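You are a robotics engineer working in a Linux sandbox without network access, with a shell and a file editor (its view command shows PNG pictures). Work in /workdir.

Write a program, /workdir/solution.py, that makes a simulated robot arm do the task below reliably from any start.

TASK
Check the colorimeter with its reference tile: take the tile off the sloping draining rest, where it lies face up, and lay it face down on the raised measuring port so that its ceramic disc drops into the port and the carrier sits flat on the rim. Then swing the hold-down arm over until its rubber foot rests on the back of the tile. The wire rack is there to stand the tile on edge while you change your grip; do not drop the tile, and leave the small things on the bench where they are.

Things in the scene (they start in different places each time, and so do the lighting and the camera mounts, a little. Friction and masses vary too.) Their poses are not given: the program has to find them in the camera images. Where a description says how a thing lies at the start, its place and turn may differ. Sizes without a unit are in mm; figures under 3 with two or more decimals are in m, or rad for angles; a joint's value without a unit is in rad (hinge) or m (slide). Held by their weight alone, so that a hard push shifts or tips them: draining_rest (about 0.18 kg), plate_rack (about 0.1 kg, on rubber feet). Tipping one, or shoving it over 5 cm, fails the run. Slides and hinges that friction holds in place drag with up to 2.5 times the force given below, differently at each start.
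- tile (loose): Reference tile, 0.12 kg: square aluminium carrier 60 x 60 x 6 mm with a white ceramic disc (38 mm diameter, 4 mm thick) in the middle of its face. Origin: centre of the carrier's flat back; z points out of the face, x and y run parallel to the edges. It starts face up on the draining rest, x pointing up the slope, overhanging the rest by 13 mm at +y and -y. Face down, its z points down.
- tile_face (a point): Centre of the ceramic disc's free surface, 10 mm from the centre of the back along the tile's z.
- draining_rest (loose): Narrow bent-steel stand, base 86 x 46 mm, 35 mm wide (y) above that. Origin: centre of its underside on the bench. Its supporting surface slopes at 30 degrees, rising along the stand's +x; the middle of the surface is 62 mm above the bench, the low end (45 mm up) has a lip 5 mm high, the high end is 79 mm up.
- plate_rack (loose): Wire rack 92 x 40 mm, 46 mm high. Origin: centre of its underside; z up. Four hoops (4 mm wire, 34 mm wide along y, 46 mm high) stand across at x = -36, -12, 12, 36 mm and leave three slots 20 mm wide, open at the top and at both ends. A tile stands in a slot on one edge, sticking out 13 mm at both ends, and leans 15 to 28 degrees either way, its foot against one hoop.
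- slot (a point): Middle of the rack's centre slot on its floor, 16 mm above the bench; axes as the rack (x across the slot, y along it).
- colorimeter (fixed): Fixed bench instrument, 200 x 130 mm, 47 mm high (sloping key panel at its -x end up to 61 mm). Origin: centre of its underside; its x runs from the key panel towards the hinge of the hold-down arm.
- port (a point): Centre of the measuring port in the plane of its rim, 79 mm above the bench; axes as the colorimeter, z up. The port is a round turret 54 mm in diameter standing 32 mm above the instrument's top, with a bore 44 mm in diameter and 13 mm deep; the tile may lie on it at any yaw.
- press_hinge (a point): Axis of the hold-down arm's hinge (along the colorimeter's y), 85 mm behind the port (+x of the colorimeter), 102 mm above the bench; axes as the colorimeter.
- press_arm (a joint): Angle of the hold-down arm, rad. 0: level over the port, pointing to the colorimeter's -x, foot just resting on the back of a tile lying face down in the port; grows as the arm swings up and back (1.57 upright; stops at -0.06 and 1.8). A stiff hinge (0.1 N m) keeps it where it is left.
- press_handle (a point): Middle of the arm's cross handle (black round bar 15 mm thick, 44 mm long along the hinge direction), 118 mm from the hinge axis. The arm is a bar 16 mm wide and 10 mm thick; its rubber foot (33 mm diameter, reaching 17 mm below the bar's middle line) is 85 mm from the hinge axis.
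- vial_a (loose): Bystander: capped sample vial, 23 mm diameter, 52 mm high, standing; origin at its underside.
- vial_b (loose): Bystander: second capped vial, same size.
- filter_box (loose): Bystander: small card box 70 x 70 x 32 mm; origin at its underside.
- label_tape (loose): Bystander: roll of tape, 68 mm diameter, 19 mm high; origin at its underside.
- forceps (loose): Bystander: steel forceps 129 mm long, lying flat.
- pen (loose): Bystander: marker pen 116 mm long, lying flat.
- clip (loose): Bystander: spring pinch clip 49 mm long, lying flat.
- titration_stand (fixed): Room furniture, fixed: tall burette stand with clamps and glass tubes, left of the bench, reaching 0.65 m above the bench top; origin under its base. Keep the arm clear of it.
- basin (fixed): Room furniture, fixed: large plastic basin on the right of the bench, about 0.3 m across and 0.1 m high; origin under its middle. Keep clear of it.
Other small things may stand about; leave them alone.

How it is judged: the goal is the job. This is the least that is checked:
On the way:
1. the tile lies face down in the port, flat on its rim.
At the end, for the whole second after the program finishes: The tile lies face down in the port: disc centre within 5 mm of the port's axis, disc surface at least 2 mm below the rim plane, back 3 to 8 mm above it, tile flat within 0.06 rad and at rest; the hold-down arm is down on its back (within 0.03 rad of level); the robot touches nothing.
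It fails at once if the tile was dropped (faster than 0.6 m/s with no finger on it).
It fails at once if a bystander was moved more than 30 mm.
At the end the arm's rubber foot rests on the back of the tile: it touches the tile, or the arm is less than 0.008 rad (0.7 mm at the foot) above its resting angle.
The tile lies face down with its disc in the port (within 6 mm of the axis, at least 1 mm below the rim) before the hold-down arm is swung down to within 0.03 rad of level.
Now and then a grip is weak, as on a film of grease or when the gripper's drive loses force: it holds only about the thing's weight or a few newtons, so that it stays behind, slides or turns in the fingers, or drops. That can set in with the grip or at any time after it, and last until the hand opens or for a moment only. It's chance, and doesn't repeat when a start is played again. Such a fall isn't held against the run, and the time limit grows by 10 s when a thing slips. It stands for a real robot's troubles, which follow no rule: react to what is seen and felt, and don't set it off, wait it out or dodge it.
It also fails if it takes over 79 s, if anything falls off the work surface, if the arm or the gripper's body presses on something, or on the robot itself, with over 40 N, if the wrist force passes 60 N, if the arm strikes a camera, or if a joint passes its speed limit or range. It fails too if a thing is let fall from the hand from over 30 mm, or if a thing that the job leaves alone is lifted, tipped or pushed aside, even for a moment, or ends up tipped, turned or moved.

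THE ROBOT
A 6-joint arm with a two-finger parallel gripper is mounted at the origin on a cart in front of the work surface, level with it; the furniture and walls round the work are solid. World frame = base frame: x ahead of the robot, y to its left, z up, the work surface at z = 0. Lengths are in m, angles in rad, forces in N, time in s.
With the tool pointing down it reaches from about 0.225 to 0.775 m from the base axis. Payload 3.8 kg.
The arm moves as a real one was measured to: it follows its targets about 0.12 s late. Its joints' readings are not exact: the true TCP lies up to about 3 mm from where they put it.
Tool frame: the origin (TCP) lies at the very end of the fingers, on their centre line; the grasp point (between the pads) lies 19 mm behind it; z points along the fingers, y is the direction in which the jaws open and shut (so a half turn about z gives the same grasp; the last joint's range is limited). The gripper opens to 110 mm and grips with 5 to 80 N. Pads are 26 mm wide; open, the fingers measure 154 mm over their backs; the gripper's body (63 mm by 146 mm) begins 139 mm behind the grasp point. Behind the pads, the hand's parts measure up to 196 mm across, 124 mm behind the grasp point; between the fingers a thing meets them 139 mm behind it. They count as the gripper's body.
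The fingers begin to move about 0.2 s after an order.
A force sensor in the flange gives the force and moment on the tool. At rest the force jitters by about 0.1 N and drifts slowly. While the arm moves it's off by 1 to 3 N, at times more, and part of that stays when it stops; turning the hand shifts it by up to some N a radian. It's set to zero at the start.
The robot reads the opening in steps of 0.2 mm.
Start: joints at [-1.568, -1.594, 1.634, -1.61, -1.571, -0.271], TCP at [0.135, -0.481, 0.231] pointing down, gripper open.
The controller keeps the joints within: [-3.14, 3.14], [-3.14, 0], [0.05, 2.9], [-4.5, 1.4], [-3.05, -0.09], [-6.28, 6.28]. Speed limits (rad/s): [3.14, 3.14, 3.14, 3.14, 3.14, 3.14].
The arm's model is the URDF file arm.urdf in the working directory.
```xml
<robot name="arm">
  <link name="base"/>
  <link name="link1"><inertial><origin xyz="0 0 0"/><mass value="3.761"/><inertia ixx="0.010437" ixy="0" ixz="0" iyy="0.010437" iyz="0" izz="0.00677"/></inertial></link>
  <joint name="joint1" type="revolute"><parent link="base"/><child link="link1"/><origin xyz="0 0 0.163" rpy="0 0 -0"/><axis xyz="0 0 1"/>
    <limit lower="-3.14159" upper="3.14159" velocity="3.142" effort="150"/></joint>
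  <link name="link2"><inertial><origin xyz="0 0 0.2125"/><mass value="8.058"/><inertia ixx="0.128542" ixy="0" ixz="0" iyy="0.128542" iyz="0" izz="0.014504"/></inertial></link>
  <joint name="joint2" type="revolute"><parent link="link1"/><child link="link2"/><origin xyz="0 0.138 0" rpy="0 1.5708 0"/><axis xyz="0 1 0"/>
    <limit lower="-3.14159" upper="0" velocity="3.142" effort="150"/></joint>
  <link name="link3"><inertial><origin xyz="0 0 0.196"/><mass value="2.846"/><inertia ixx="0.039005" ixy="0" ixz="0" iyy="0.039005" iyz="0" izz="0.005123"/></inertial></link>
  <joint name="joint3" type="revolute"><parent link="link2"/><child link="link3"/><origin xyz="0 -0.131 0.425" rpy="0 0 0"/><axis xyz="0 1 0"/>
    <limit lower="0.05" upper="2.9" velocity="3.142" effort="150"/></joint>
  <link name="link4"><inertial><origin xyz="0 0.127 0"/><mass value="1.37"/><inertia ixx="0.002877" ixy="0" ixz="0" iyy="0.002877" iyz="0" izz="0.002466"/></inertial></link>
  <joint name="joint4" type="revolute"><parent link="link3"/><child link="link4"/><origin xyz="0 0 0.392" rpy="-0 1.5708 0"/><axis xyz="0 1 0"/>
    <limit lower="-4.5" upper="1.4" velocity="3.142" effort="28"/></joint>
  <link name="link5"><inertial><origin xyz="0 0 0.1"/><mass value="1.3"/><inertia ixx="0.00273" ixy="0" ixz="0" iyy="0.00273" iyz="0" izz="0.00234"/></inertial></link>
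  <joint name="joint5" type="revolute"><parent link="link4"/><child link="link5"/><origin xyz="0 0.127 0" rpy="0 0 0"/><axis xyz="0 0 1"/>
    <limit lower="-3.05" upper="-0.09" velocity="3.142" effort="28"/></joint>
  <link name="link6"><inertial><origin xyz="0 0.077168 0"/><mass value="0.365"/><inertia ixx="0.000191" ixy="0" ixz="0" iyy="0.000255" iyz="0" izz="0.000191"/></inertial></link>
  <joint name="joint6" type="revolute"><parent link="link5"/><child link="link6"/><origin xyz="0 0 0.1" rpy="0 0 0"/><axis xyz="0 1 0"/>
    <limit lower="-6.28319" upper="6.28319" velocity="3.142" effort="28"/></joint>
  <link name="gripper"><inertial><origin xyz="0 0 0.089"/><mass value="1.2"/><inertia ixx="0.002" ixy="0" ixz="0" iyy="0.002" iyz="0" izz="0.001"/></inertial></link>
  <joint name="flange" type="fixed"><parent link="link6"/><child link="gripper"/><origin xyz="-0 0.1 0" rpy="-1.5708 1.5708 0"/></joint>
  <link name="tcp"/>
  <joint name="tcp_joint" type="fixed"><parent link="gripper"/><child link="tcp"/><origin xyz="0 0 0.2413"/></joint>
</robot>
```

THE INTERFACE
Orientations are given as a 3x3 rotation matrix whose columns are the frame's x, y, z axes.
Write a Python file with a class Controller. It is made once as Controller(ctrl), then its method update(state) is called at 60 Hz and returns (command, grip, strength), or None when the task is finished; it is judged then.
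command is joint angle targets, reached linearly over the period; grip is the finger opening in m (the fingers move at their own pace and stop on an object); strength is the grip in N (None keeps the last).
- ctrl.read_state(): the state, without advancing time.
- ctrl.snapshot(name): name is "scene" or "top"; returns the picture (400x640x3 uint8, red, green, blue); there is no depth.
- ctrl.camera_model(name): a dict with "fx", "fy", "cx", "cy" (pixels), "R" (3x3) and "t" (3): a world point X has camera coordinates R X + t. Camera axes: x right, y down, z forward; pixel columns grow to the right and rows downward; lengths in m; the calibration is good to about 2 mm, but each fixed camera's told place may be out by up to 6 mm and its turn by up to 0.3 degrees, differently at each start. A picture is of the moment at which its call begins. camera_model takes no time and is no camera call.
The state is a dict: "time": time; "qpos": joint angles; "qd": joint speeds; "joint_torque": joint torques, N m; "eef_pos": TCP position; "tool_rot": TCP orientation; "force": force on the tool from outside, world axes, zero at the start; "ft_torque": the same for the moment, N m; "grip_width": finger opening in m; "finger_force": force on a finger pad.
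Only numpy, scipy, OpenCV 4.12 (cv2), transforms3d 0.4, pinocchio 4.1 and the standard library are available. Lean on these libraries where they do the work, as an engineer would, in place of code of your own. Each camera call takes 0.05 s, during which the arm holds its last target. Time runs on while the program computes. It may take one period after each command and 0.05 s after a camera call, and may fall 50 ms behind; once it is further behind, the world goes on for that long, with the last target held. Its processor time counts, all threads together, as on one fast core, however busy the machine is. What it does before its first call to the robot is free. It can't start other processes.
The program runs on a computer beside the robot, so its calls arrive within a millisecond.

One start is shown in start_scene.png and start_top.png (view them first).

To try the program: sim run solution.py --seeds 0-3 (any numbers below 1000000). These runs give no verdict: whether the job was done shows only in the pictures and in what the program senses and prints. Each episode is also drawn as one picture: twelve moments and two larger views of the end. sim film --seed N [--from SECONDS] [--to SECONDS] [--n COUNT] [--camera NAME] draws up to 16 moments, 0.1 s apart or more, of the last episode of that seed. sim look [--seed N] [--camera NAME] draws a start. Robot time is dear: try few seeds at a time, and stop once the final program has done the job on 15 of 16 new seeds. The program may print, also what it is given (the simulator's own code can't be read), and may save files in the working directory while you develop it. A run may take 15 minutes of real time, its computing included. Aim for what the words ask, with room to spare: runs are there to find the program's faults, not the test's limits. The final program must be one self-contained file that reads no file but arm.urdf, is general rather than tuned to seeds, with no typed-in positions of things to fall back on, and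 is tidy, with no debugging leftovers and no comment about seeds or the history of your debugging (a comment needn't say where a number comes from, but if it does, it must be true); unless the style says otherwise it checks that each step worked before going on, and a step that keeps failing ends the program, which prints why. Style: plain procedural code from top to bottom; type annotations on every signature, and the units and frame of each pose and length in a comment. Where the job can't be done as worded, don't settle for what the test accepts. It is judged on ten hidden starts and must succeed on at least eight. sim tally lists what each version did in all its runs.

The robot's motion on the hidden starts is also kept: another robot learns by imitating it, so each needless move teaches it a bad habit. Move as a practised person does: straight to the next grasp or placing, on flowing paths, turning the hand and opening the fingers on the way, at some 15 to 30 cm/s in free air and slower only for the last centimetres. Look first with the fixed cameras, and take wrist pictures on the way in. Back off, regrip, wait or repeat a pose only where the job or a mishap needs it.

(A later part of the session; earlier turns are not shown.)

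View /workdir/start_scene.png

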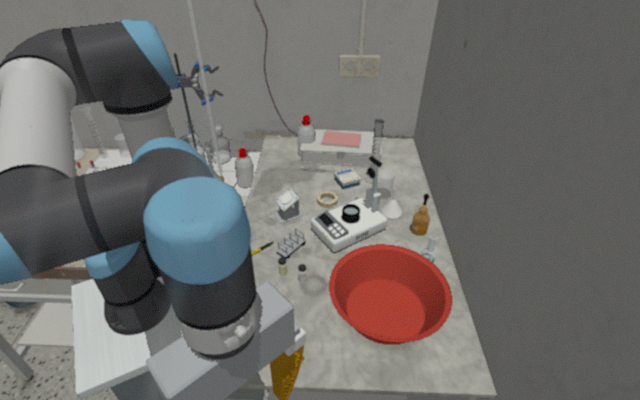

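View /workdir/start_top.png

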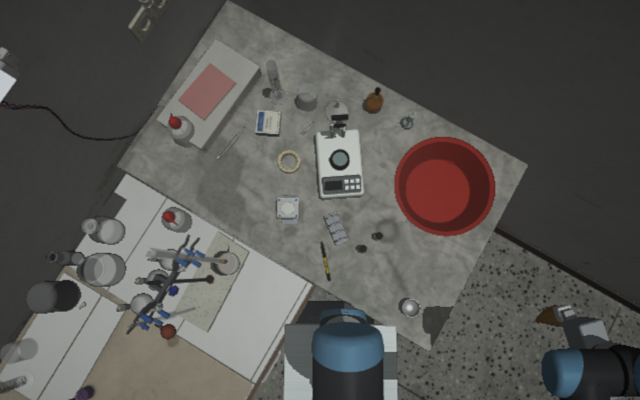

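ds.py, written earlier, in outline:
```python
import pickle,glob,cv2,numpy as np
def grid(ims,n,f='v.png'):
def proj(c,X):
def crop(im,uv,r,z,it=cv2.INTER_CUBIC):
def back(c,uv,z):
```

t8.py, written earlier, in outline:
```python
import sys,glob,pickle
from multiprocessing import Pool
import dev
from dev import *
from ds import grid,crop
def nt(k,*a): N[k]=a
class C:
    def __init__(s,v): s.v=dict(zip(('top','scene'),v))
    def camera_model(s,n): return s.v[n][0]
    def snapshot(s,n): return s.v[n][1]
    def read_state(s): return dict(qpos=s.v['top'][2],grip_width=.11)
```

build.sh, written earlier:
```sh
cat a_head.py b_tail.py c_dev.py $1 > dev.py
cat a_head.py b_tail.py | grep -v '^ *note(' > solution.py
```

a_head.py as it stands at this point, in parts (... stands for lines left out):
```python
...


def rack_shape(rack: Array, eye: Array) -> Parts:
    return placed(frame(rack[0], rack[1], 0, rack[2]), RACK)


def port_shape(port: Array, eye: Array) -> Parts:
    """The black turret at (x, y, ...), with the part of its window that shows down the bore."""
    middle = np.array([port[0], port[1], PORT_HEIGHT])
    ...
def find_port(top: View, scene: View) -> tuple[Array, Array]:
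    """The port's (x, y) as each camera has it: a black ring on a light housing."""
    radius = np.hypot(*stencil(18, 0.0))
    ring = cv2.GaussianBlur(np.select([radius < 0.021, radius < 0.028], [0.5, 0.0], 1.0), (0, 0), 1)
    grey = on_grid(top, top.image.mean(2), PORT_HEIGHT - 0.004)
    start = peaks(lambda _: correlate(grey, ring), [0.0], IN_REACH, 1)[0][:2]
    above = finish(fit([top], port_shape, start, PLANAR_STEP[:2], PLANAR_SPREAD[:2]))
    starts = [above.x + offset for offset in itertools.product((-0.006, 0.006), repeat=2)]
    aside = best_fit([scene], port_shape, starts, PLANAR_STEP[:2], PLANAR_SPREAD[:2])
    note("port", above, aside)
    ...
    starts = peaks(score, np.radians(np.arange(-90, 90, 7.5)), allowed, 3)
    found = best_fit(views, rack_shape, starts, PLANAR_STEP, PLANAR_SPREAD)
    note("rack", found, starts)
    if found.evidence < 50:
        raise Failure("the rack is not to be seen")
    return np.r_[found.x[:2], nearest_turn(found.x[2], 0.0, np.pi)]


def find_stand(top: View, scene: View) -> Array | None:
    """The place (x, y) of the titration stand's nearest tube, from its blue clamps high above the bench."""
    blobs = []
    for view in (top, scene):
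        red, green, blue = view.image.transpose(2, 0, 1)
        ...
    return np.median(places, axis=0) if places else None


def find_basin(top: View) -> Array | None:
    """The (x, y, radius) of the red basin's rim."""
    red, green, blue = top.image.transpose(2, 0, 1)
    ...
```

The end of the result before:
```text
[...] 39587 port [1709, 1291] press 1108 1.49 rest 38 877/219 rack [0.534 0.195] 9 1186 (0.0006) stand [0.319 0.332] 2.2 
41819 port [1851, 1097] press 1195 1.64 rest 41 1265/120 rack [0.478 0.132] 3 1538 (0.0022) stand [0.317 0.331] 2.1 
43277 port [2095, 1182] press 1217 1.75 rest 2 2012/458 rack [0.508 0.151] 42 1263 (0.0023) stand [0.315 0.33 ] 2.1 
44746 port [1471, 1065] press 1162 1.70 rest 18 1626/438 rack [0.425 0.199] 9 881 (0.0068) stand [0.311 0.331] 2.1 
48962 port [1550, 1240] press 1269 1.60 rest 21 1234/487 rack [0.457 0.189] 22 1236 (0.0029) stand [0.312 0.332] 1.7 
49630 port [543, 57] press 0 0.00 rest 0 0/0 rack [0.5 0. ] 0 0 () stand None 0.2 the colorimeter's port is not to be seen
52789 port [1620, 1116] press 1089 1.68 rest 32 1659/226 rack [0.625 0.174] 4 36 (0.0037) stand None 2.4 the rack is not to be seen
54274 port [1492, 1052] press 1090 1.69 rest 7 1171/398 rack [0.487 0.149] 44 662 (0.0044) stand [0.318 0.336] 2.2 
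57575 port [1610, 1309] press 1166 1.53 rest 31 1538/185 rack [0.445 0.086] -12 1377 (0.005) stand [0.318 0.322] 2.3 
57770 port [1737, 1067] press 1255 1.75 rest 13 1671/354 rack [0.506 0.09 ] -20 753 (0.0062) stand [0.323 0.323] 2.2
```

View /workdir/v2.png

```bash
cd /workdir; python - <<'E'
import pickle,glob
from ds import *
ims=[]
for k in('49630','52789','83534'):
    v=pickle.load(open(glob.glob(f'starts/*{k}.pkl')[0],'rb')); ims+=[cv2.resize(v[0][1][80:330,130:430],None,fx=2.6,fy=2.6,interpolation=2),cv2.resize(v[1][1][30:280,140:440],None,fx=2.6,fy=2.6,interpolation=2)]
grid(ims,2,'v3.png')
E
```

View /workdir/v3.png

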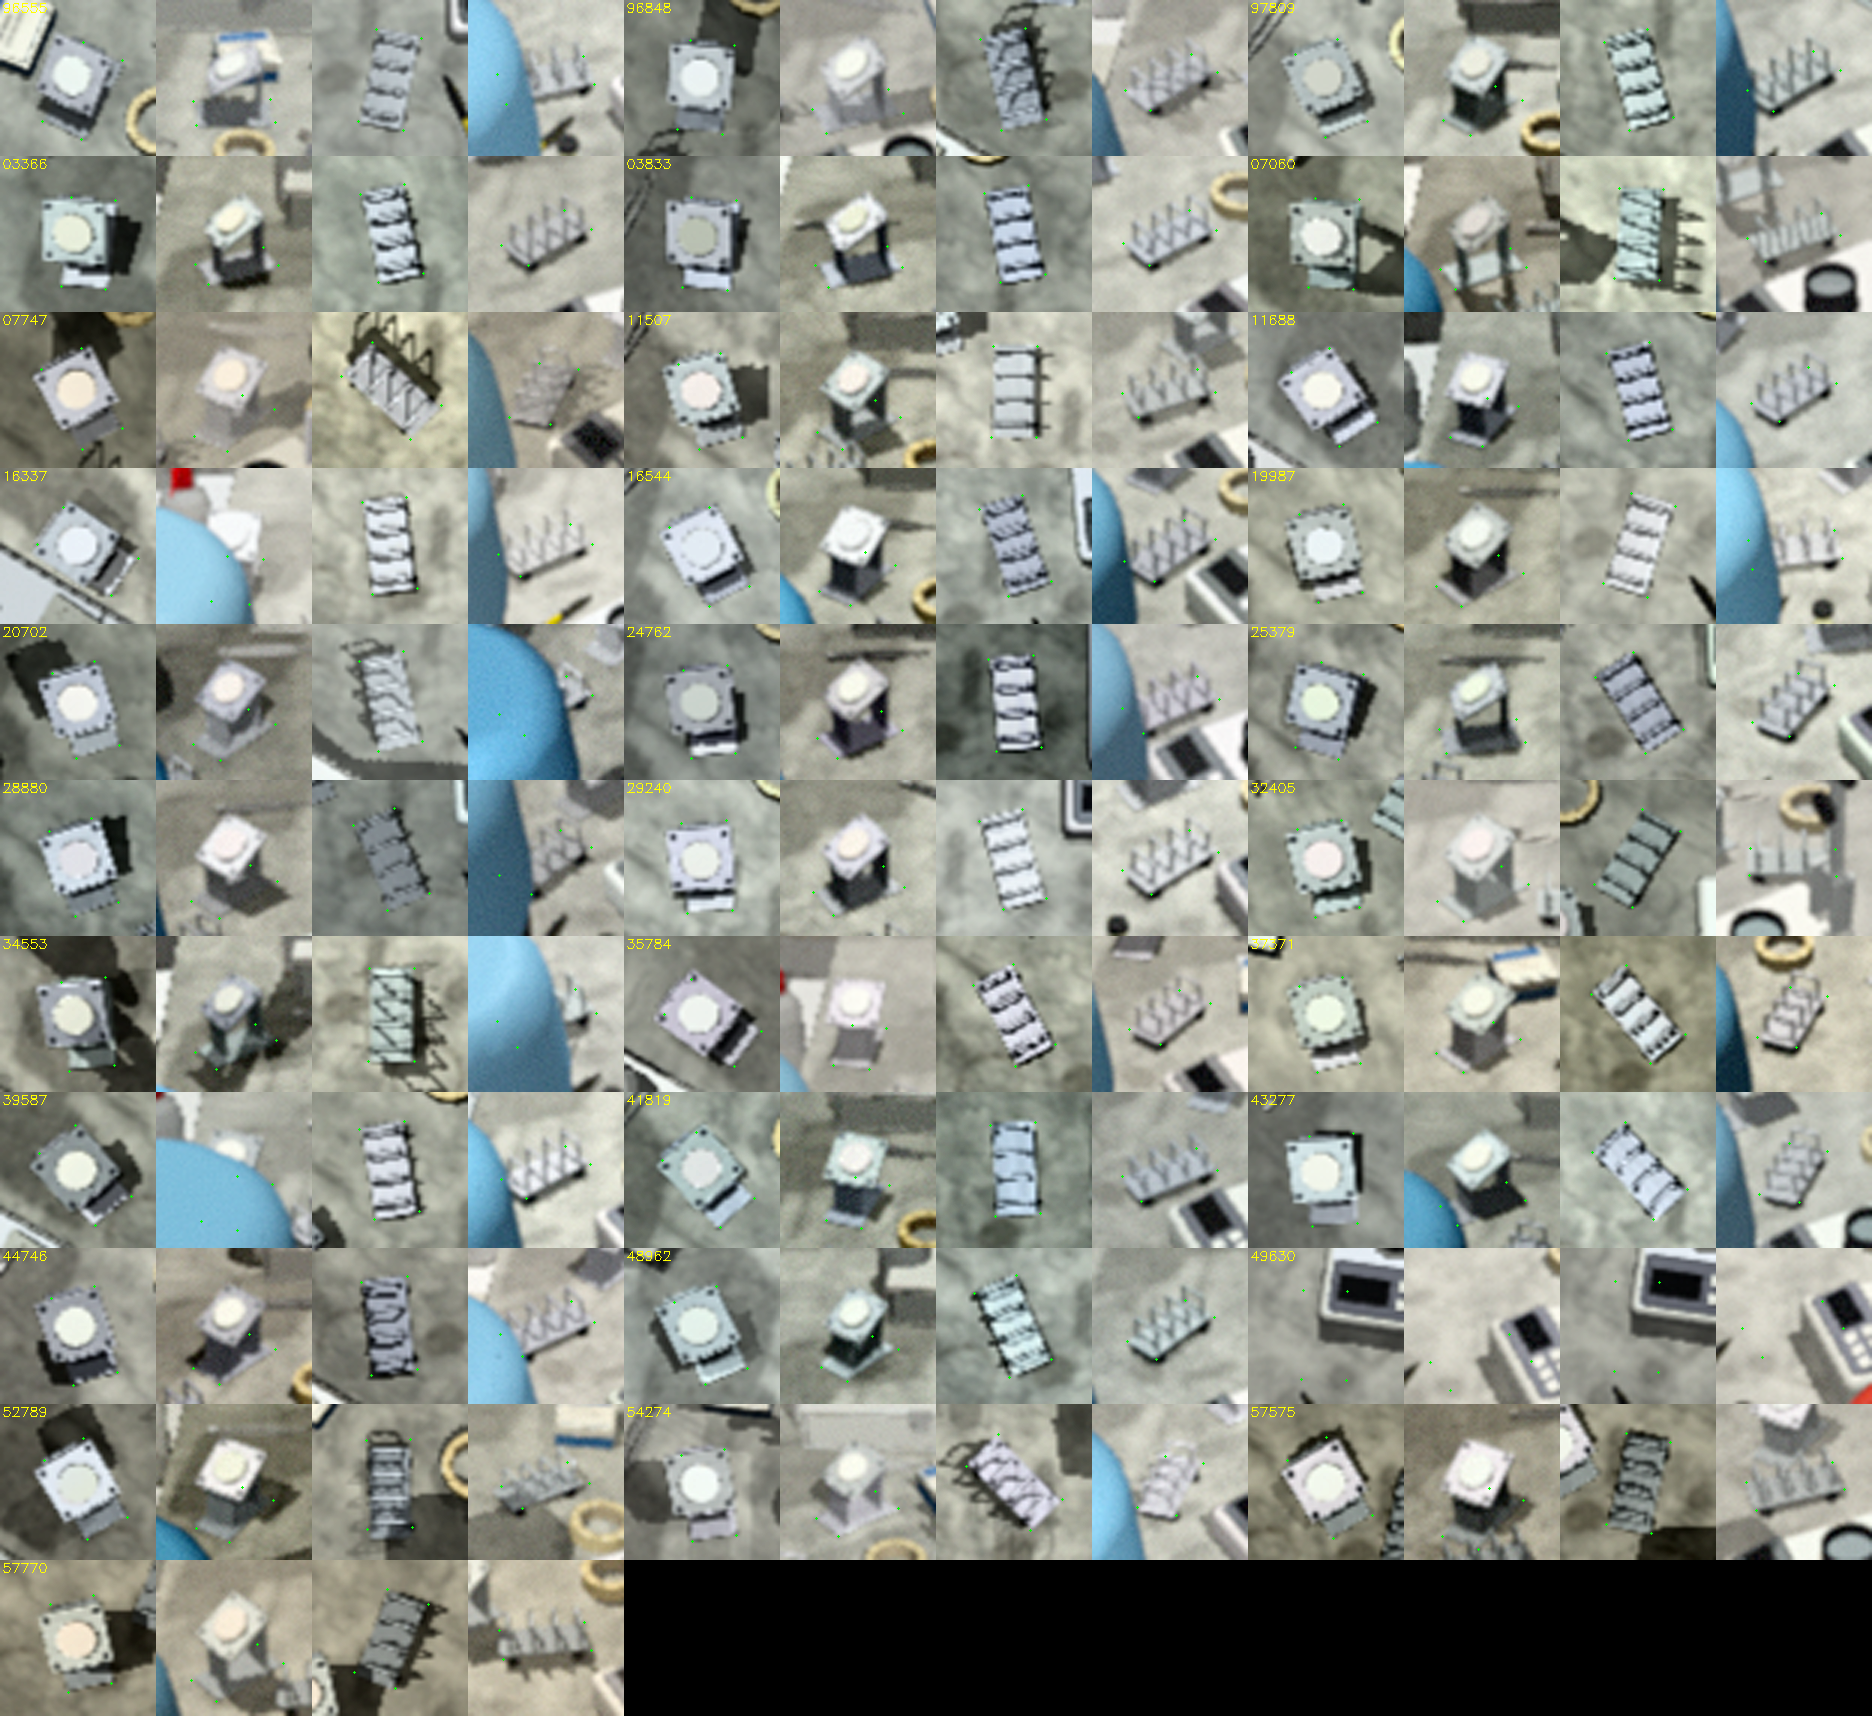

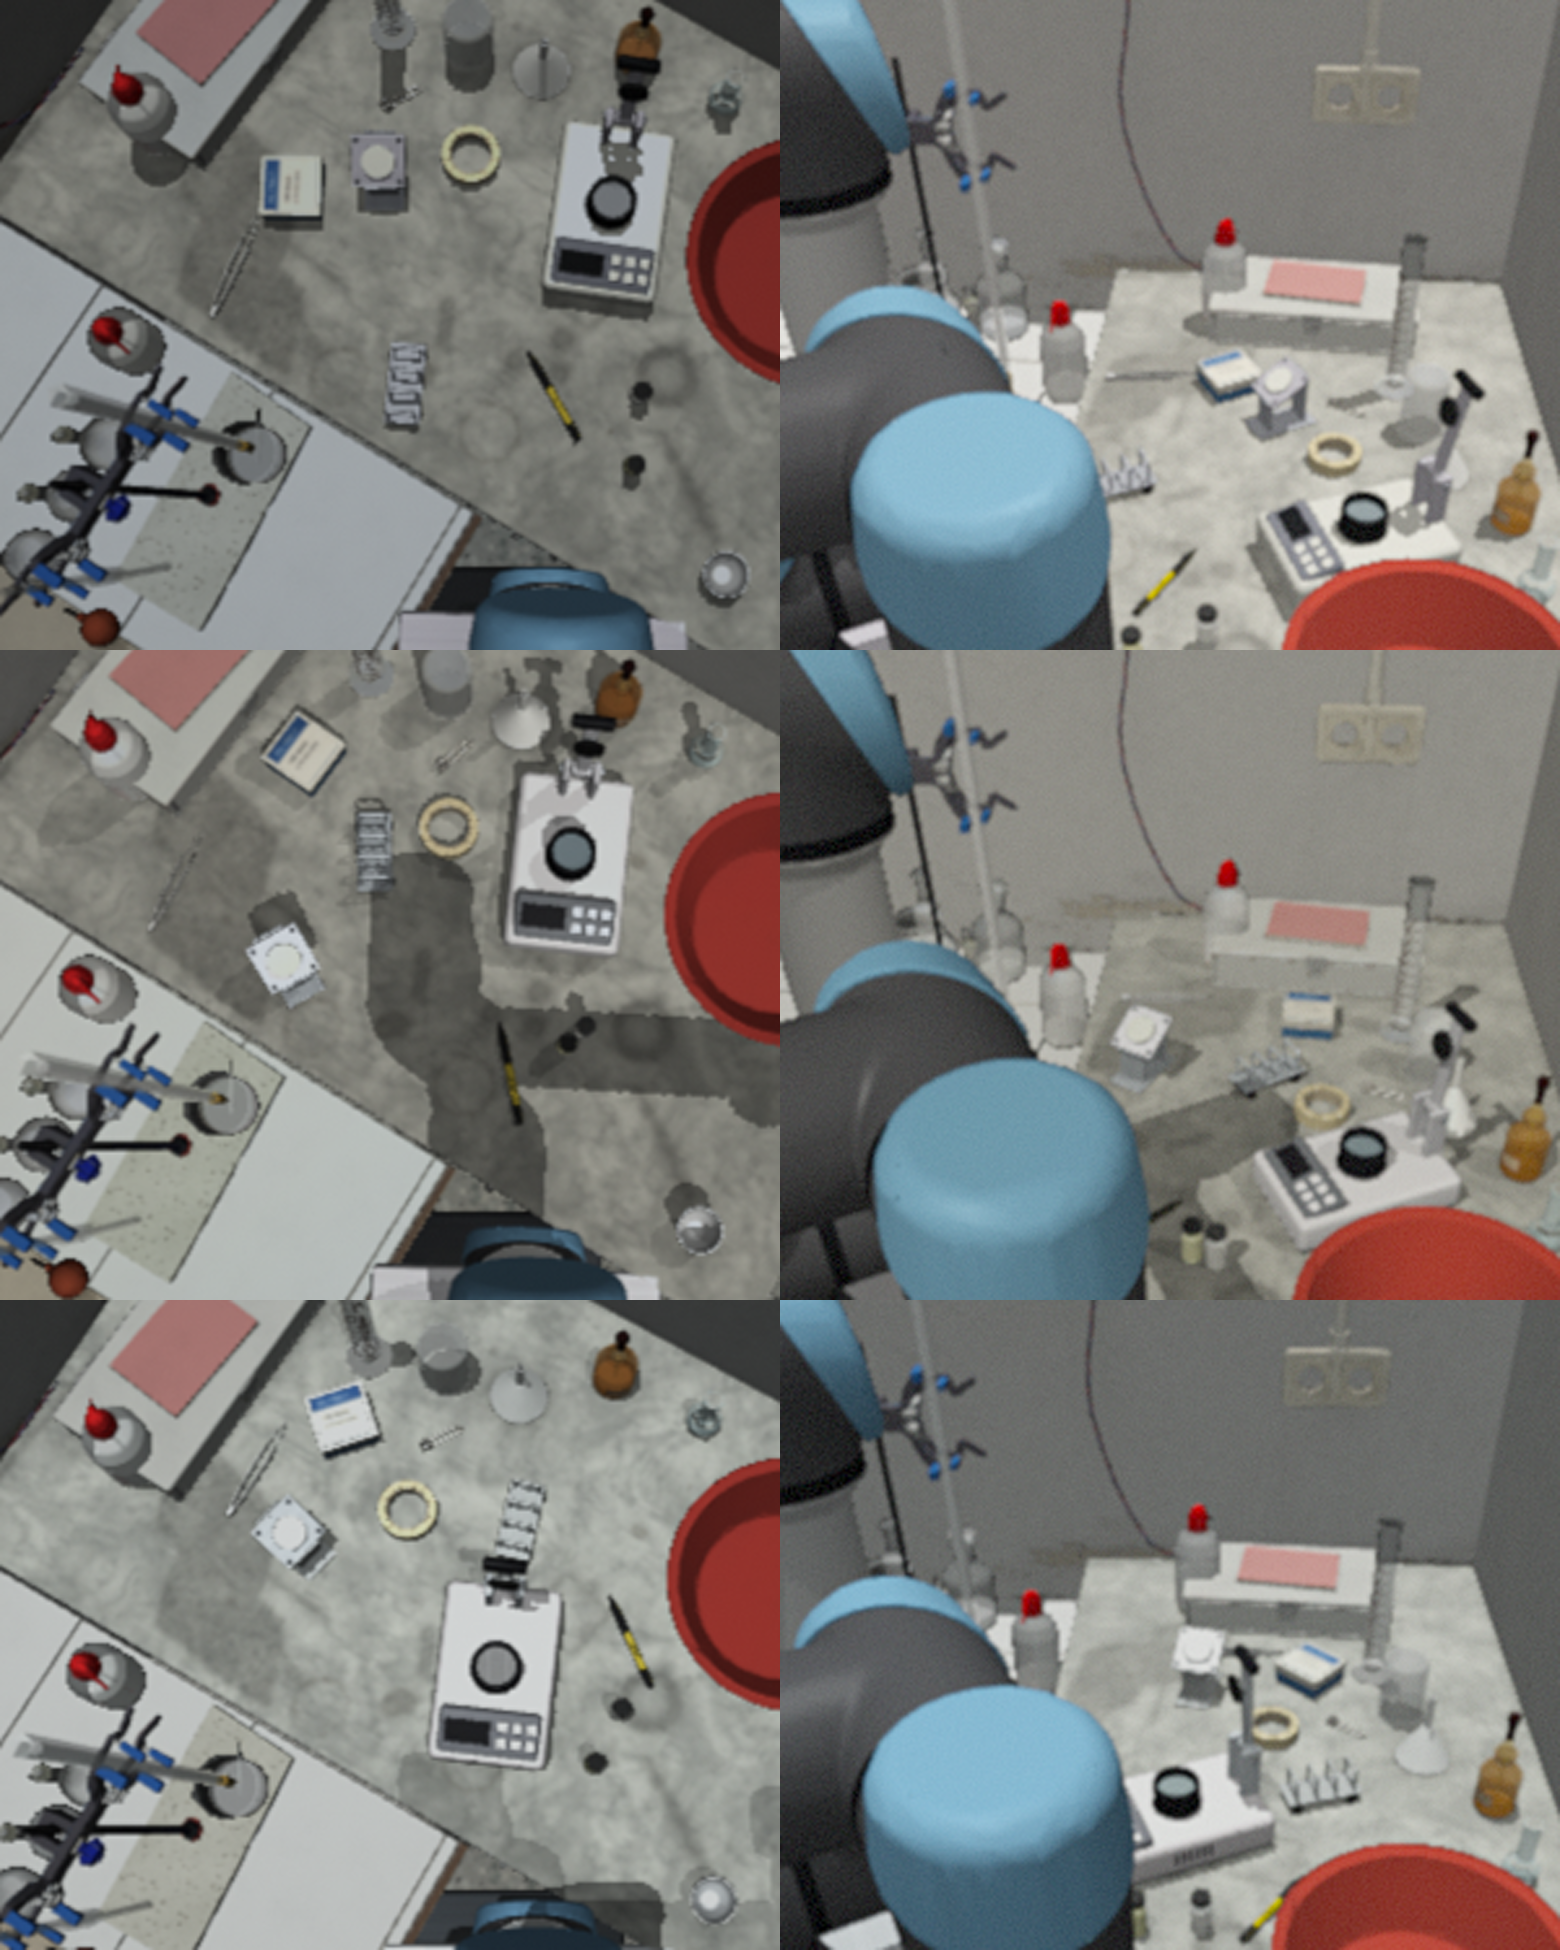

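```bash
cd /workdir; python - <<'E'
s=open('a_head.py').read()
s=s.replace('''    start = peaks(lambda _: correlate(grey, ring), [0.0], IN_REACH, 1)[0][:2]
    above = finish(fit([top], port_shape, start, PLANAR_STEP[:2], PLANAR_SPREAD[:2]))
''','''    starts = [place[:2] for place in peaks(lambda _: correlate(grey, ring), [0.0], IN_REACH, 4)]
    above = best_fit([top], port_shape, starts, PLANAR_STEP[:2], PLANAR_SPREAD[:2])
''').replace("grey = on_grid(top, top.image.mean(2), PORT_HEIGHT - 0.004)","grey = on_grid(top, log_grey(top), PORT_HEIGHT - 0.004)").replace("[0.5, 0.0], 1.0), (0, 0), 1)","[0.7, 0.0], 1.0), (0, 0), 1)")
a=s.index("    blobs = []"); b=s.index("def find_basin")
s=s[:a]+'''    clamps = []
    for view, reach in ((top, (11, 11)), (scene, (37, 13))):  # pixels over which a clamp's four tips spread
        red, green, blue = view.image.transpose(2, 0, 1)
        tips = np.uint8((blue > 1.5 * red) & (blue > 1.2 * green) & (blue > red + 25) & (view.clear > 0))
        tips = cv2.morphologyEx(tips, cv2.MORPH_OPEN, np.ones((2, 2)), anchor=(1, 1))
        _, _, stats, centres = cv2.connectedComponentsWithStats(cv2.dilate(tips, np.ones(reach)))
        clamps.append(centres[1:][stats[1:, cv2.CC_STAT_AREA] < 2500])
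    places = []
    for above, aside in itertools.product(*clamps):
        point = cv2.triangulatePoints(camera_matrix(top.camera), camera_matrix(scene.camera), above, aside).ravel()
        point = point[:3] / point[3]
        if 0.3 < point[2] < 0.65 and np.linalg.norm(project(top.camera, point) - above) < 5:
            places.append(point[:2])
    return max(places, key=lambda place: place[0], default=None)


'''+s[b:]
s=s.replace('''def port_shape(''','''def shadowed_rack_shape(x: Array, eye: Array) -> Parts:
    """The rack at x[:3] with its shadows, which fall x[3:] (world x, y) aside per unit of height."""
    rack = frame(x[0], x[1], 0, x[2])
    fall = np.r_[x[3:] @ rack[:2, :2], -1.0]
    on_bench = [(corners + corners[:, 2:] * fall, 6) for corners in (RACK_PLATE, *(WIRES[:, :, None] + WIRE_SPREAD).reshape(12, -1, 3))]
    on_plate = []
    for wire in WIRES:
        ends = np.round(((wire + (wire[:, 2:] - SLOT_FLOOR) * fall)[:, :2] + (0.045, 0.019)) * 1e4).astype(int).tolist()
        hits, *ends = cv2.clipLine((0, 0, 900, 380), *ends)
        if hits:
            ends = np.c_[np.array(ends) / 1e4 - (0.045, 0.019), [SLOT_FLOOR] * 2]
            on_plate.append(((ends[:, None] + WIRE_SPREAD * (1, 1, 0)).reshape(-1, 3), 7))
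    return placed(rack, on_bench + RACK_FLOOR + on_plate + RACK_HOOPS)


def port_shape(''')
a=s.index("RACK = (["); b=s.index("TURRET =")
s=s[:a]+'''WIRES = np.array([ends for x in HOOPS for ends in  # both ends of each straight piece
                  ([(x, -0.015, SLOT_FLOOR), (x, -0.015, 0.044)], [(x, 0.015, SLOT_FLOOR), (x, 0.015, 0.044)],
                   [(x, -0.015, 0.044), (x, 0.015, 0.044)])])
WIRE_SPREAD = 0.0018 * np.vstack([np.eye(3), -np.eye(3)])
RACK_FLOOR = ([(cylinder(0.006, (0, 0.007), x, y, 8), 1) for x in (-0.034, 0.034) for y in (-0.012, 0.012)]
              + [(RACK_PLATE, 2), (RACK_PLATE[1::2], 3)])
RACK_HOOPS = ([((wire[:, None] + WIRE_SPREAD).reshape(-1, 3), 4) for wire in WIRES]
              + [(box((x - 0.001, x + 0.001), (-0.015, 0.015), (0.0455,)), 5) for x in HOOPS])

'''+s[b:]
s=s.replace("rack[2]), RACK)","rack[2]), RACK_FLOOR + RACK_HOOPS)")
s=s.replace('''    on_bench = [(corners + corners[:, 2:] * fall, 6) for corners in (RACK_PLATE, *(WIRES[:, :, None] + WIRE_SPREAD).reshape(12, -1, 3))]''','''    on_bench = [(corners + corners[:, 2:] * fall, 6) for corners, _ in [(RACK_PLATE, 0), *RACK_HOOPS[:len(WIRES)]]]''')
s=s.replace('''def find_stand(''','''def refit_rack(views: Sequence[View], rack: Array) -> Work:
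    """The rack's (x, y, yaw) fitted closely, shadows and all, from a rough one; views[0] is from the top."""
    around = cylinder(0.075, (0.01,), *rack[:2])
    falls = [(0.0, 0.0)] + [(r * np.cos(a), r * np.sin(a)) for r in (0.3, 0.6, 0.9, 1.3)
                            for a in np.linspace(0, 2 * np.pi, 6 + int(14 * r), endpoint=False)]
    misfits = yield from rank(views[:1], shadowed_rack_shape, [np.r_[rack, fall] for fall in falls], around)
    along = np.array([np.cos(rack[2]), np.sin(rack[2]), 0])
    starts = [np.r_[rack + shift * along, falls[i]] for i in np.argsort(misfits)[:2] for shift in (-0.006, -0.003, 0, 0.003, 0.006)]
    misfits = yield from rank(views, shadowed_rack_shape, starts, around)
    return (yield from fit(views, shadowed_rack_shape, starts[misfits.argmin()], (*PLANAR_STEP, 0.04, 0.04),
                           (*PLANAR_SPREAD, 0.3, 0.3), 4))


def find_stand(''')
s=s.replace("    if found.evidence < 50:\n        raise Failure(\"the rack is not to be seen\")\n","")
open('a_head.py','w').write(s)
E
sh build.sh; cat > t9.py <<'E'
from t8 import *
def one(f):
    v=pickle.load(open(f,'rb')); r=Run(C(v),{},None,None); N.clear(); survey(r); V=first_views(r)
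    t=time.time(); F=finish(refit_rack(V,r.rack)); t=time.time()-t; R=frame(yaw=r.rack[2])[:2,:2]
    vis=cut(V[1].clear,window_round(V[1],apply(frame(*r.rack[:2],0,r.rack[2]),RACK_PLATE))).mean()
    a=[finish(fit([w],rack_shape,r.rack,PLANAR_STEP,PLANAR_SPREAD)).x for w in V]
    b=[finish(fit([w],shadowed_rack_shape,F.x,(*PLANAR_STEP,.04,.04),(*PLANAR_SPREAD,.1,.1))).x for w in V]
    d=lambda p,q:np.r_[(p[:2]-q[:2])@R*1e3,np.degrees(p[2]-q[2])].round(1)
    ims=[]
    for w,raw in zip(V,v):
        P=shadowed_rack_shape(F.x,eye_of(w.camera)); c=project(w.camera,np.r_[F.x[:2],.015]); win=(int(c[0])-26,int(c[1])-26,52,52); sh=draw(w.camera,P,win,labels_of(P)); I=cut(w.image,win)
        for im in(I,paint(sh,colours_for(sh,I,cut(w.clear,win)))): ims.append(cv2.resize(np.uint8(np.clip((im-I.min())/np.ptp(I)*255,0,255)),None,fx=3,fy=3,interpolation=2))
    cv2.putText(ims[0],f[7:-4][-5:],(2,12),0,.45,(255,255,0))
    return f"{f[7:-4][-5:]} {N['rack'][0].evidence:.0f}->{F.evidence:.0f} moved {d(F.x,r.rack)} fall {F.x[3:].round(2)} vis {vis:.1f} plain {d(*a)} shadow {d(*b)} {t:.1f} {None if r.stand is None else r.stand.round(3)}",ims,vis,d(*a),d(*b),N['rack'][0].evidence,(r.port,r.rest,F.x[:3],r.stand,r.basin,r.press_angle)
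if __name__=='__main__':
    F=sorted(glob.glob('starts/*')); R=Pool(4).map(one,F)
    for s in R: print(s[0])
    for i in(3,4): print(np.sqrt(np.mean([s[i]**2 for s in R if s[2]>.8],0)))
    grid([i for s in sorted(R,key=lambda s:s[5])[:24] for i in s[1]],12); pickle.dump([s[6] for s in R],open('layouts.pkl','wb'))
E
OMP_NUM_THREADS=1 python t9.py
```

View /workdir/v.png

```text
a00 1148->1639 moved [ 0.9  0.3 -0. ] fall [ 0.07 -0.26] vis 0.8 plain [-0.2 -1.6 -0.4] shadow [-1.7 -2.9 -0.4] 0.7 [0.326 0.326]
a01 1022->1461 moved [ 0.8  0.1 -0. ] fall [-0.1   0.18] vis 0.6 plain [ 1.2 -0.  -1.5] shadow [ 1.5 -0.5 -1.5] 1.1 [0.322 0.327]
a02 1064->1918 moved [-0.8  0.7 -0.8] fall [ 0.02 -0.45] vis 0.9 plain [ 1.2 -1.4 -1.9] shadow [ 1.1 -2.7 -2.2] 0.9 [0.323 0.328]
a03 1571->1857 moved [0.6 0.3 0.2] fall [0.09 0.2 ] vis 1.0 plain [-0.5  1.5  0.2] shadow [-0.2  1.1 -0.3] 0.8 [0.322 0.324]
a04 1852->1910 moved [-0.1  0.1 -0.1] fall [ 0.28 -0.08] vis 1.0 plain [2.2 0.6 0.2] shadow [ 2.4 -0.   0.7] 0.7 [0.319 0.325]
a05 1722->1906 moved [-0.2  0.2  0. ] fall [ 0.16 -0.01] vis 0.9 plain [ 1.6 -1.  -0.6] shadow [ 1.5 -1.2 -0.8] 0.7 [0.323 0.324]
a06 1130->1580 moved [0.5 0.6 0.1] fall [-0.15  0.1 ] vis 1.0 plain [0.9 1.2 0.4] shadow [ 0.8 -0.   0.1] 0.6 [0.322 0.326]
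a07 1015->1293 moved [ 0.7  0.3 -0. ] fall [-0.04  0.15] vis 0.6 plain [ 0.1  0.1 -0.3] shadow [-0.  -0.9 -0.3] 0.7 [0.321 0.324]
a08 1793->1863 moved [0.1 0.1 0. ] fall [0.09 0.27] vis 0.3 plain [1.1 0.2 1.2] shadow [ 1.2 -0.4  0.3] 0.5 [0.325 0.324]
a09 1155->1488 moved [-0.1 -0.1  0.2] fall [-0.29 -0.  ] vis 1.0 plain [-1.3 -2.8 -0.7] shadow [-1.7 -3.6 -0.3] 0.5 [0.325 0.328]
a10 832->960 moved [-0.3  0.1 -0. ] fall [0.06 0.27] vis 0.1 plain [-1.  -2.  -2.6] shadow [-1.4 -1.9 -2.5] 0.6 [0.324 0.326]
a11 962->2112 moved [ 0.  -0.1 -0.2] fall [-0.68 -0.64] vis 1.0 plain [-0.4 -1.6 -0.4] shadow [ 0.3 -1.7 -0.7] 0.6 [0.316 0.323]
a12 1505->1735 moved [0.5 0.5 0.3] fall [0.05 0.24] vis 1.0 plain [ 2.2  1.1 -0.2] shadow [ 2.1  0.9 -0.9] 1.0 [0.323 0.326]
a13 1601->1807 moved [-0.1 -0.   0.1] fall [-0.3  -0.14] vis 1.0 plain [ 0.6  0.7 -0.2] shadow [ 0.4  0.4 -0.3] 0.7 [0.324 0.327]
a14 1090->1482 moved [-0.1  0.2 -0. ] fall [0.26 0.2 ] vis 1.0 plain [-0.2 -1.   1. ] shadow [-1.2 -1.9  0.9] 0.6 [0.32  0.331]
a15 1003->1228 moved [ 0.1 -0.1 -0.3] fall [0.05 0.19] vis 0.3 plain [-0.7 -0.7 -2.9] shadow [-1.1 -2.4 -1.4] 0.7 [0.324 0.325]
05455 275->793 moved [-0.4  0.   0.5] fall [0.41 0.94] vis 0.1 plain [ 5.1 -0.   1.2] shadow [ 4.5 -0.   0.4] 0.7 [0.322 0.321]
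05562 568->1384 moved [-0.2 -0.1  0.1] fall [-0.35 -1.26] vis 1.0 plain [-1.1 -2.8 -1.4] shadow [-0.9 -2.4 -1. ] 0.8 [0.323 0.323]
45946 1229->1318 moved [-0.2 -0.  -0. ] fall [0.13 0.25] vis 0.0 plain [-0.   0.1 -0.1] shadow [ 0.1 -0.  -0. ] 1.0 [0.32  0.324]
50299 1038->1498 moved [ 0.5 -0.   0. ] fall [-0.07  0.29] vis 1.0 plain [ 0.3 -2.6 -0.5] shadow [ 0.4 -3.4 -0.8] 0.7 [0.325 0.331]
65330 1353->1896 moved [ 0.1  0.4 -0.3] fall [-0.21  0.21] vis 1.0 plain [ 2.  2. -1.] shadow [ 1.1  0.7 -1.2] 0.6 [0.318 0.328]
65897 414->1193 moved [ 0.3  0.3 -0.3] fall [-1.15 -0.13] vis 0.3 plain [-2.6 -1.  -2.3] shadow [-1.9  0.8 -5.1] 0.9 [0.32 0.32]
06206 1347->1915 moved [ 0.6  0.3 -0.1] fall [-0.08  0.24] vis 1.0 plain [-0.3  0.7 -0.3] shadow [-0.6 -0.5 -0.8] 0.9 [0.325 0.326]
17647 848->1119 moved [-0.7 -0.   0.1] fall [ 0.24 -0.05] vis 0.1 plain [2.6 0.3 2.8] shadow [3.  1.3 5.8] 0.8 [0.318 0.329]
26001 1166->1682 moved [ 0.8  0.4 -0.1] fall [-0.19  0.11] vis 0.9 plain [-1.2 -1.1  0.6] shadow [-1.7 -1.3 -0.2] 0.7 [0.321 0.328]
66200 517->1280 moved [ 1.4 -0.1 -0.3] fall [-0.12  0.53] vis 1.0 plain [-1.  -0.6  1. ] shadow [-1.2 -3.  -0.5] 0.7 [0.322 0.321]
76802 1779->1871 moved [ 0.1 -0.   0.1] fall [ 0.07 -0.06] vis 1.0 plain [ 0.7 -0.6 -0.1] shadow [ 0.3 -1.6  0. ] 0.7 None
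35421 791->1193 moved [0.6 0.2 0.3] fall [-0.19  0.25] vis 0.5 plain [3.6 1.4 0.8] shadow [ 3.2 -0.1  1. ] 0.7 [0.325 0.328]
83486 1216->1437 moved [ 0.5 -0.1  0.2] fall [0.03 0.24] vis 0.4 plain [ 1.2 -0.   1.8] shadow [ 1.5  0.3 -0.1] 0.8 [0.322 0.326]
83534 1577->1966 moved [0.5 0.2 0. ] fall [0.14 0.24] vis 1.0 plain [-2.7  0.9 -0.2] shadow [-2.7  0.  -1.1] 0.7 [0.321 0.327]
83589 1120->1615 moved [-0.1  0.  -0.3] fall [-0.27 -0.12] vis 1.0 plain [-0.1  0.7  0.1] shadow [-1.1  0.   0.4] 0.8 [0.325 0.318]
83776 1018->1744 moved [-0.7  0.  -0.6] fall [-0.25 -0.22] vis 1.0 plain [-0.5 -1.2 -0.7] shadow [-2.9 -3.1 -0.8] 0.7 [0.324 0.327]
95798 943->1394 moved [ 0.1 -0.1 -0.2] fall [-0.34 -0.07] vis 0.5 plain [ 0.3  0.2 -0.3] shadow [ 0.4 -0.1 -0.3] 0.7 [0.324 0.321]
96555 996->1330 moved [ 0.6  0.1 -0.2] fall [0.04 0.57] vis 0.4 plain [ 0.1 -0.7  1.9] shadow [ 0.4  0.4 -0.5] 0.9 [0.315 0.324]
96848 892->1874 moved [-0. -0. -0.] fall [ 0.86 -0.26] vis 0.9 plain [ 0.8 -1.3 -0.8] shadow [ 0.6 -2.1 -0.8] 0.7 [0.322 0.323]
97809 1172->1463 moved [ 0.6  0.5 -0.5] fall [ 0.01 -0.09] vis 0.6 plain [ 1.9 -1.2 -1.9] shadow [ 2.2 -2.7 -0.7] 0.9 [0.325 0.33 ]
03366 1333->1989 moved [0.6 0.5 0.2] fall [-0.02 -0.2 ] vis 1.0 plain [ 0.2  0.4 -0.5] shadow [-0.5 -1.  -0. ] 0.8 [0.322 0.322]
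03833 1762->2126 moved [ 0.3 -0.  -0.1] fall [ 0.09 -0.14] vis 1.0 plain [-1.2  0.6 -0.4] shadow [-1.4 -0.6 -0.6] 1.0 None
07060 684->1755 moved [ 0.2  0.2 -0.5] fall [-0.38 -1.04] vis 0.9 plain [-1.4 -2.7  0. ] shadow [-1.4 -3.2 -0.4] 0.8 [0.319 0.323]
07747 354->1262 moved [ 0.2 -0.  -0.2] fall [ 1.26 -0.03] vis 0.5 plain [-1.9 -0.3 -1.7] shadow [-1.8 -1.  -0.5] 1.0 [0.323 0.321]
11507 1248->1828 moved [0.2 0.6 0.2] fall [ 0.09 -0.33] vis 1.0 plain [ 1.1 -0.3  0.5] shadow [ 0.6 -1.1 -0.4] 0.7 [0.324 0.327]
11688 1335->1590 moved [ 0.4  0.4 -0.1] fall [ 0.06 -0.04] vis 0.8 plain [ 1.4 -1.1 -0.7] shadow [ 1.6 -2.1 -0.6] 0.8 [0.323 0.328]
16337 1257->1508 moved [ 0.2  0.3 -0.2] fall [-0.1   0.26] vis 0.6 plain [ 0.8  0.2 -1. ] shadow [-0.2 -2.1  0. ] 0.7 [0.318 0.325]
16544 1269->1573 moved [ 0.4 -0.   0.3] fall [ 0.04 -0.37] vis 0.7 plain [ 0.7 -0.4 -0.7] shadow [ 0.9 -0.7 -0.3] 0.9 [0.323 0.324]
19987 1070->1170 moved [0.8 0.1 0.1] fall [-0.04 -0.01] vis 0.3 plain [ 1.3 -0.1 -0.5] shadow [ 2.1  1.3 -2.6] 1.0 [0.321 0.327]
20702 421->1316 moved [-0.4 -0.2  0.2] fall [0.54 0.62] vis 0.1 plain [-0.1  0.   0.1] shadow [-0.1 -0.3 -0.3] 1.0 [0.319 0.325]
24762 1176->1393 moved [ 0.4 -0.1  0.4] fall [-0.05 -0.17] vis 0.5 plain [ 0.7 -0.4 -1.4] shadow [ 1.1 -0.4 -1.2] 0.9 [0.322 0.328]
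25379 1485->1773 moved [ 0.6  0.5 -0.1] fall [ 0.18 -0.13] vis 0.9 plain [ 1.2 -0.1 -0.5] shadow [ 1.  -0.3 -0.4] 0.8 [0.317 0.325]
28880 493->864 moved [-0.1  0.5 -0.2] fall [ 0.27 -0.19] vis 0.3 plain [ 1.3  1.8 -3. ] shadow [-0.7 -2.4  1.3] 1.0 [0.321 0.323]
29240 1720->2083 moved [ 0.6  0.3 -0.2] fall [-0.09  0.39] vis 1.0 plain [ 0.6  0.3 -0.1] shadow [ 0.3 -0.4 -0.5] 1.1 [0.322 0.32 ]
32405 1224->1420 moved [ 0.3  0.  -0.2] fall [0.17 0.07] vis 1.0 plain [-0.1 -2.1 -1.6] shadow [ 0.3 -2.1 -0.3] 1.0 [0.321 0.323]
34553 536->1365 moved [ 0.3 -0.1  0.7] fall [-0.83 -0.87] vis 0.1 plain [ 2.2 -0.6  0.9] shadow [ 3.2 -0.2  0.8] 1.1 [0.324 0.327]
35784 1265->1643 moved [ 0.6  0.7 -0. ] fall [-0.1   0.12] vis 0.9 plain [ 1.9  0.1 -0.7] shadow [ 1.6 -0.6 -1.2] 0.8 [0.327 0.329]
37371 1134->1548 moved [ 0.8 -0.  -0. ] fall [ 0.04 -0.13] vis 0.6 plain [ 1.3  0.7 -0.6] shadow [ 1.6 -0.1 -0.2] 1.0 [0.319 0.326]
39587 1192->1837 moved [0.3 0.5 0.1] fall [ 0.01 -0.24] vis 0.7 plain [-0.2 -0.6 -0.5] shadow [-0.3 -1.6 -0.6] 0.9 [0.325 0.327]
41819 1536->1634 moved [0.1 0.1 0.1] fall [ 0.09 -0.18] vis 1.0 plain [0.7 0.6 0.4] shadow [0.6 0.7 0.4] 1.0 [0.321 0.326]
43277 1267->1479 moved [-0.6  0.2 -0. ] fall [0.3  0.02] vis 0.6 plain [0.4 0.5 0.3] shadow [-0.4  0.1  0.3] 0.9 [0.321 0.325]
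44746 874->1566 moved [ 0.   0.2 -0.1] fall [-0.29  0.2 ] vis 0.6 plain [ 0.7  1.1 -1.7] shadow [ 0.9  0.5 -1.8] 0.8 [0.319 0.325]
48962 1243->1571 moved [0.1 0.1 0. ] fall [0.09 0.29] vis 1.0 plain [ 0.1 -1.4  0.3] shadow [-1.2 -2.5  0.1] 0.7 [0.32  0.327]
49630 715->1349 moved [-0.1 -0.1  0.2] fall [-0.32 -0.02] vis 0.4 plain [ 0.7 -1.   1.4] shadow [ 0.3 -2.  -0.4] 0.9 [0.322 0.323]
52789 47->482 moved [-8.5 -0.2  0.2] fall [0.3  0.17] vis 1.0 plain [ 8.4 -1.3  0.6] shadow [-1.3 -3.9 -0. ] 0.8 [0.324 0.321]
54274 650->1500 moved [-0.2 -0.   0.2] fall [0.13 0.92] vis 0.8 plain [ 0.5 -1.2 -0.5] shadow [-0.4 -1.2 -0.4] 0.8 [0.322 0.332]
57575 1366->1765 moved [-0.5 -0.3  0. ] fall [0.34 0.1 ] vis 1.0 plain [ 0.8  0.6 -0.1] shadow [0.1 0.2 0.4] 0.9 [0.322 0.318]
57770 762->1901 moved [-0.7  0.2 -0.5] fall [ 0.1  -0.64] vis 1.0 plain [-0.4 -1.1 -1. ] shadow [-1.1 -2.  -0.6] 0.8 [0.321 0.324]
[1.80608539 1.36758099 0.70769579]
[1.30756347 1.91731873 0.72360978]
```

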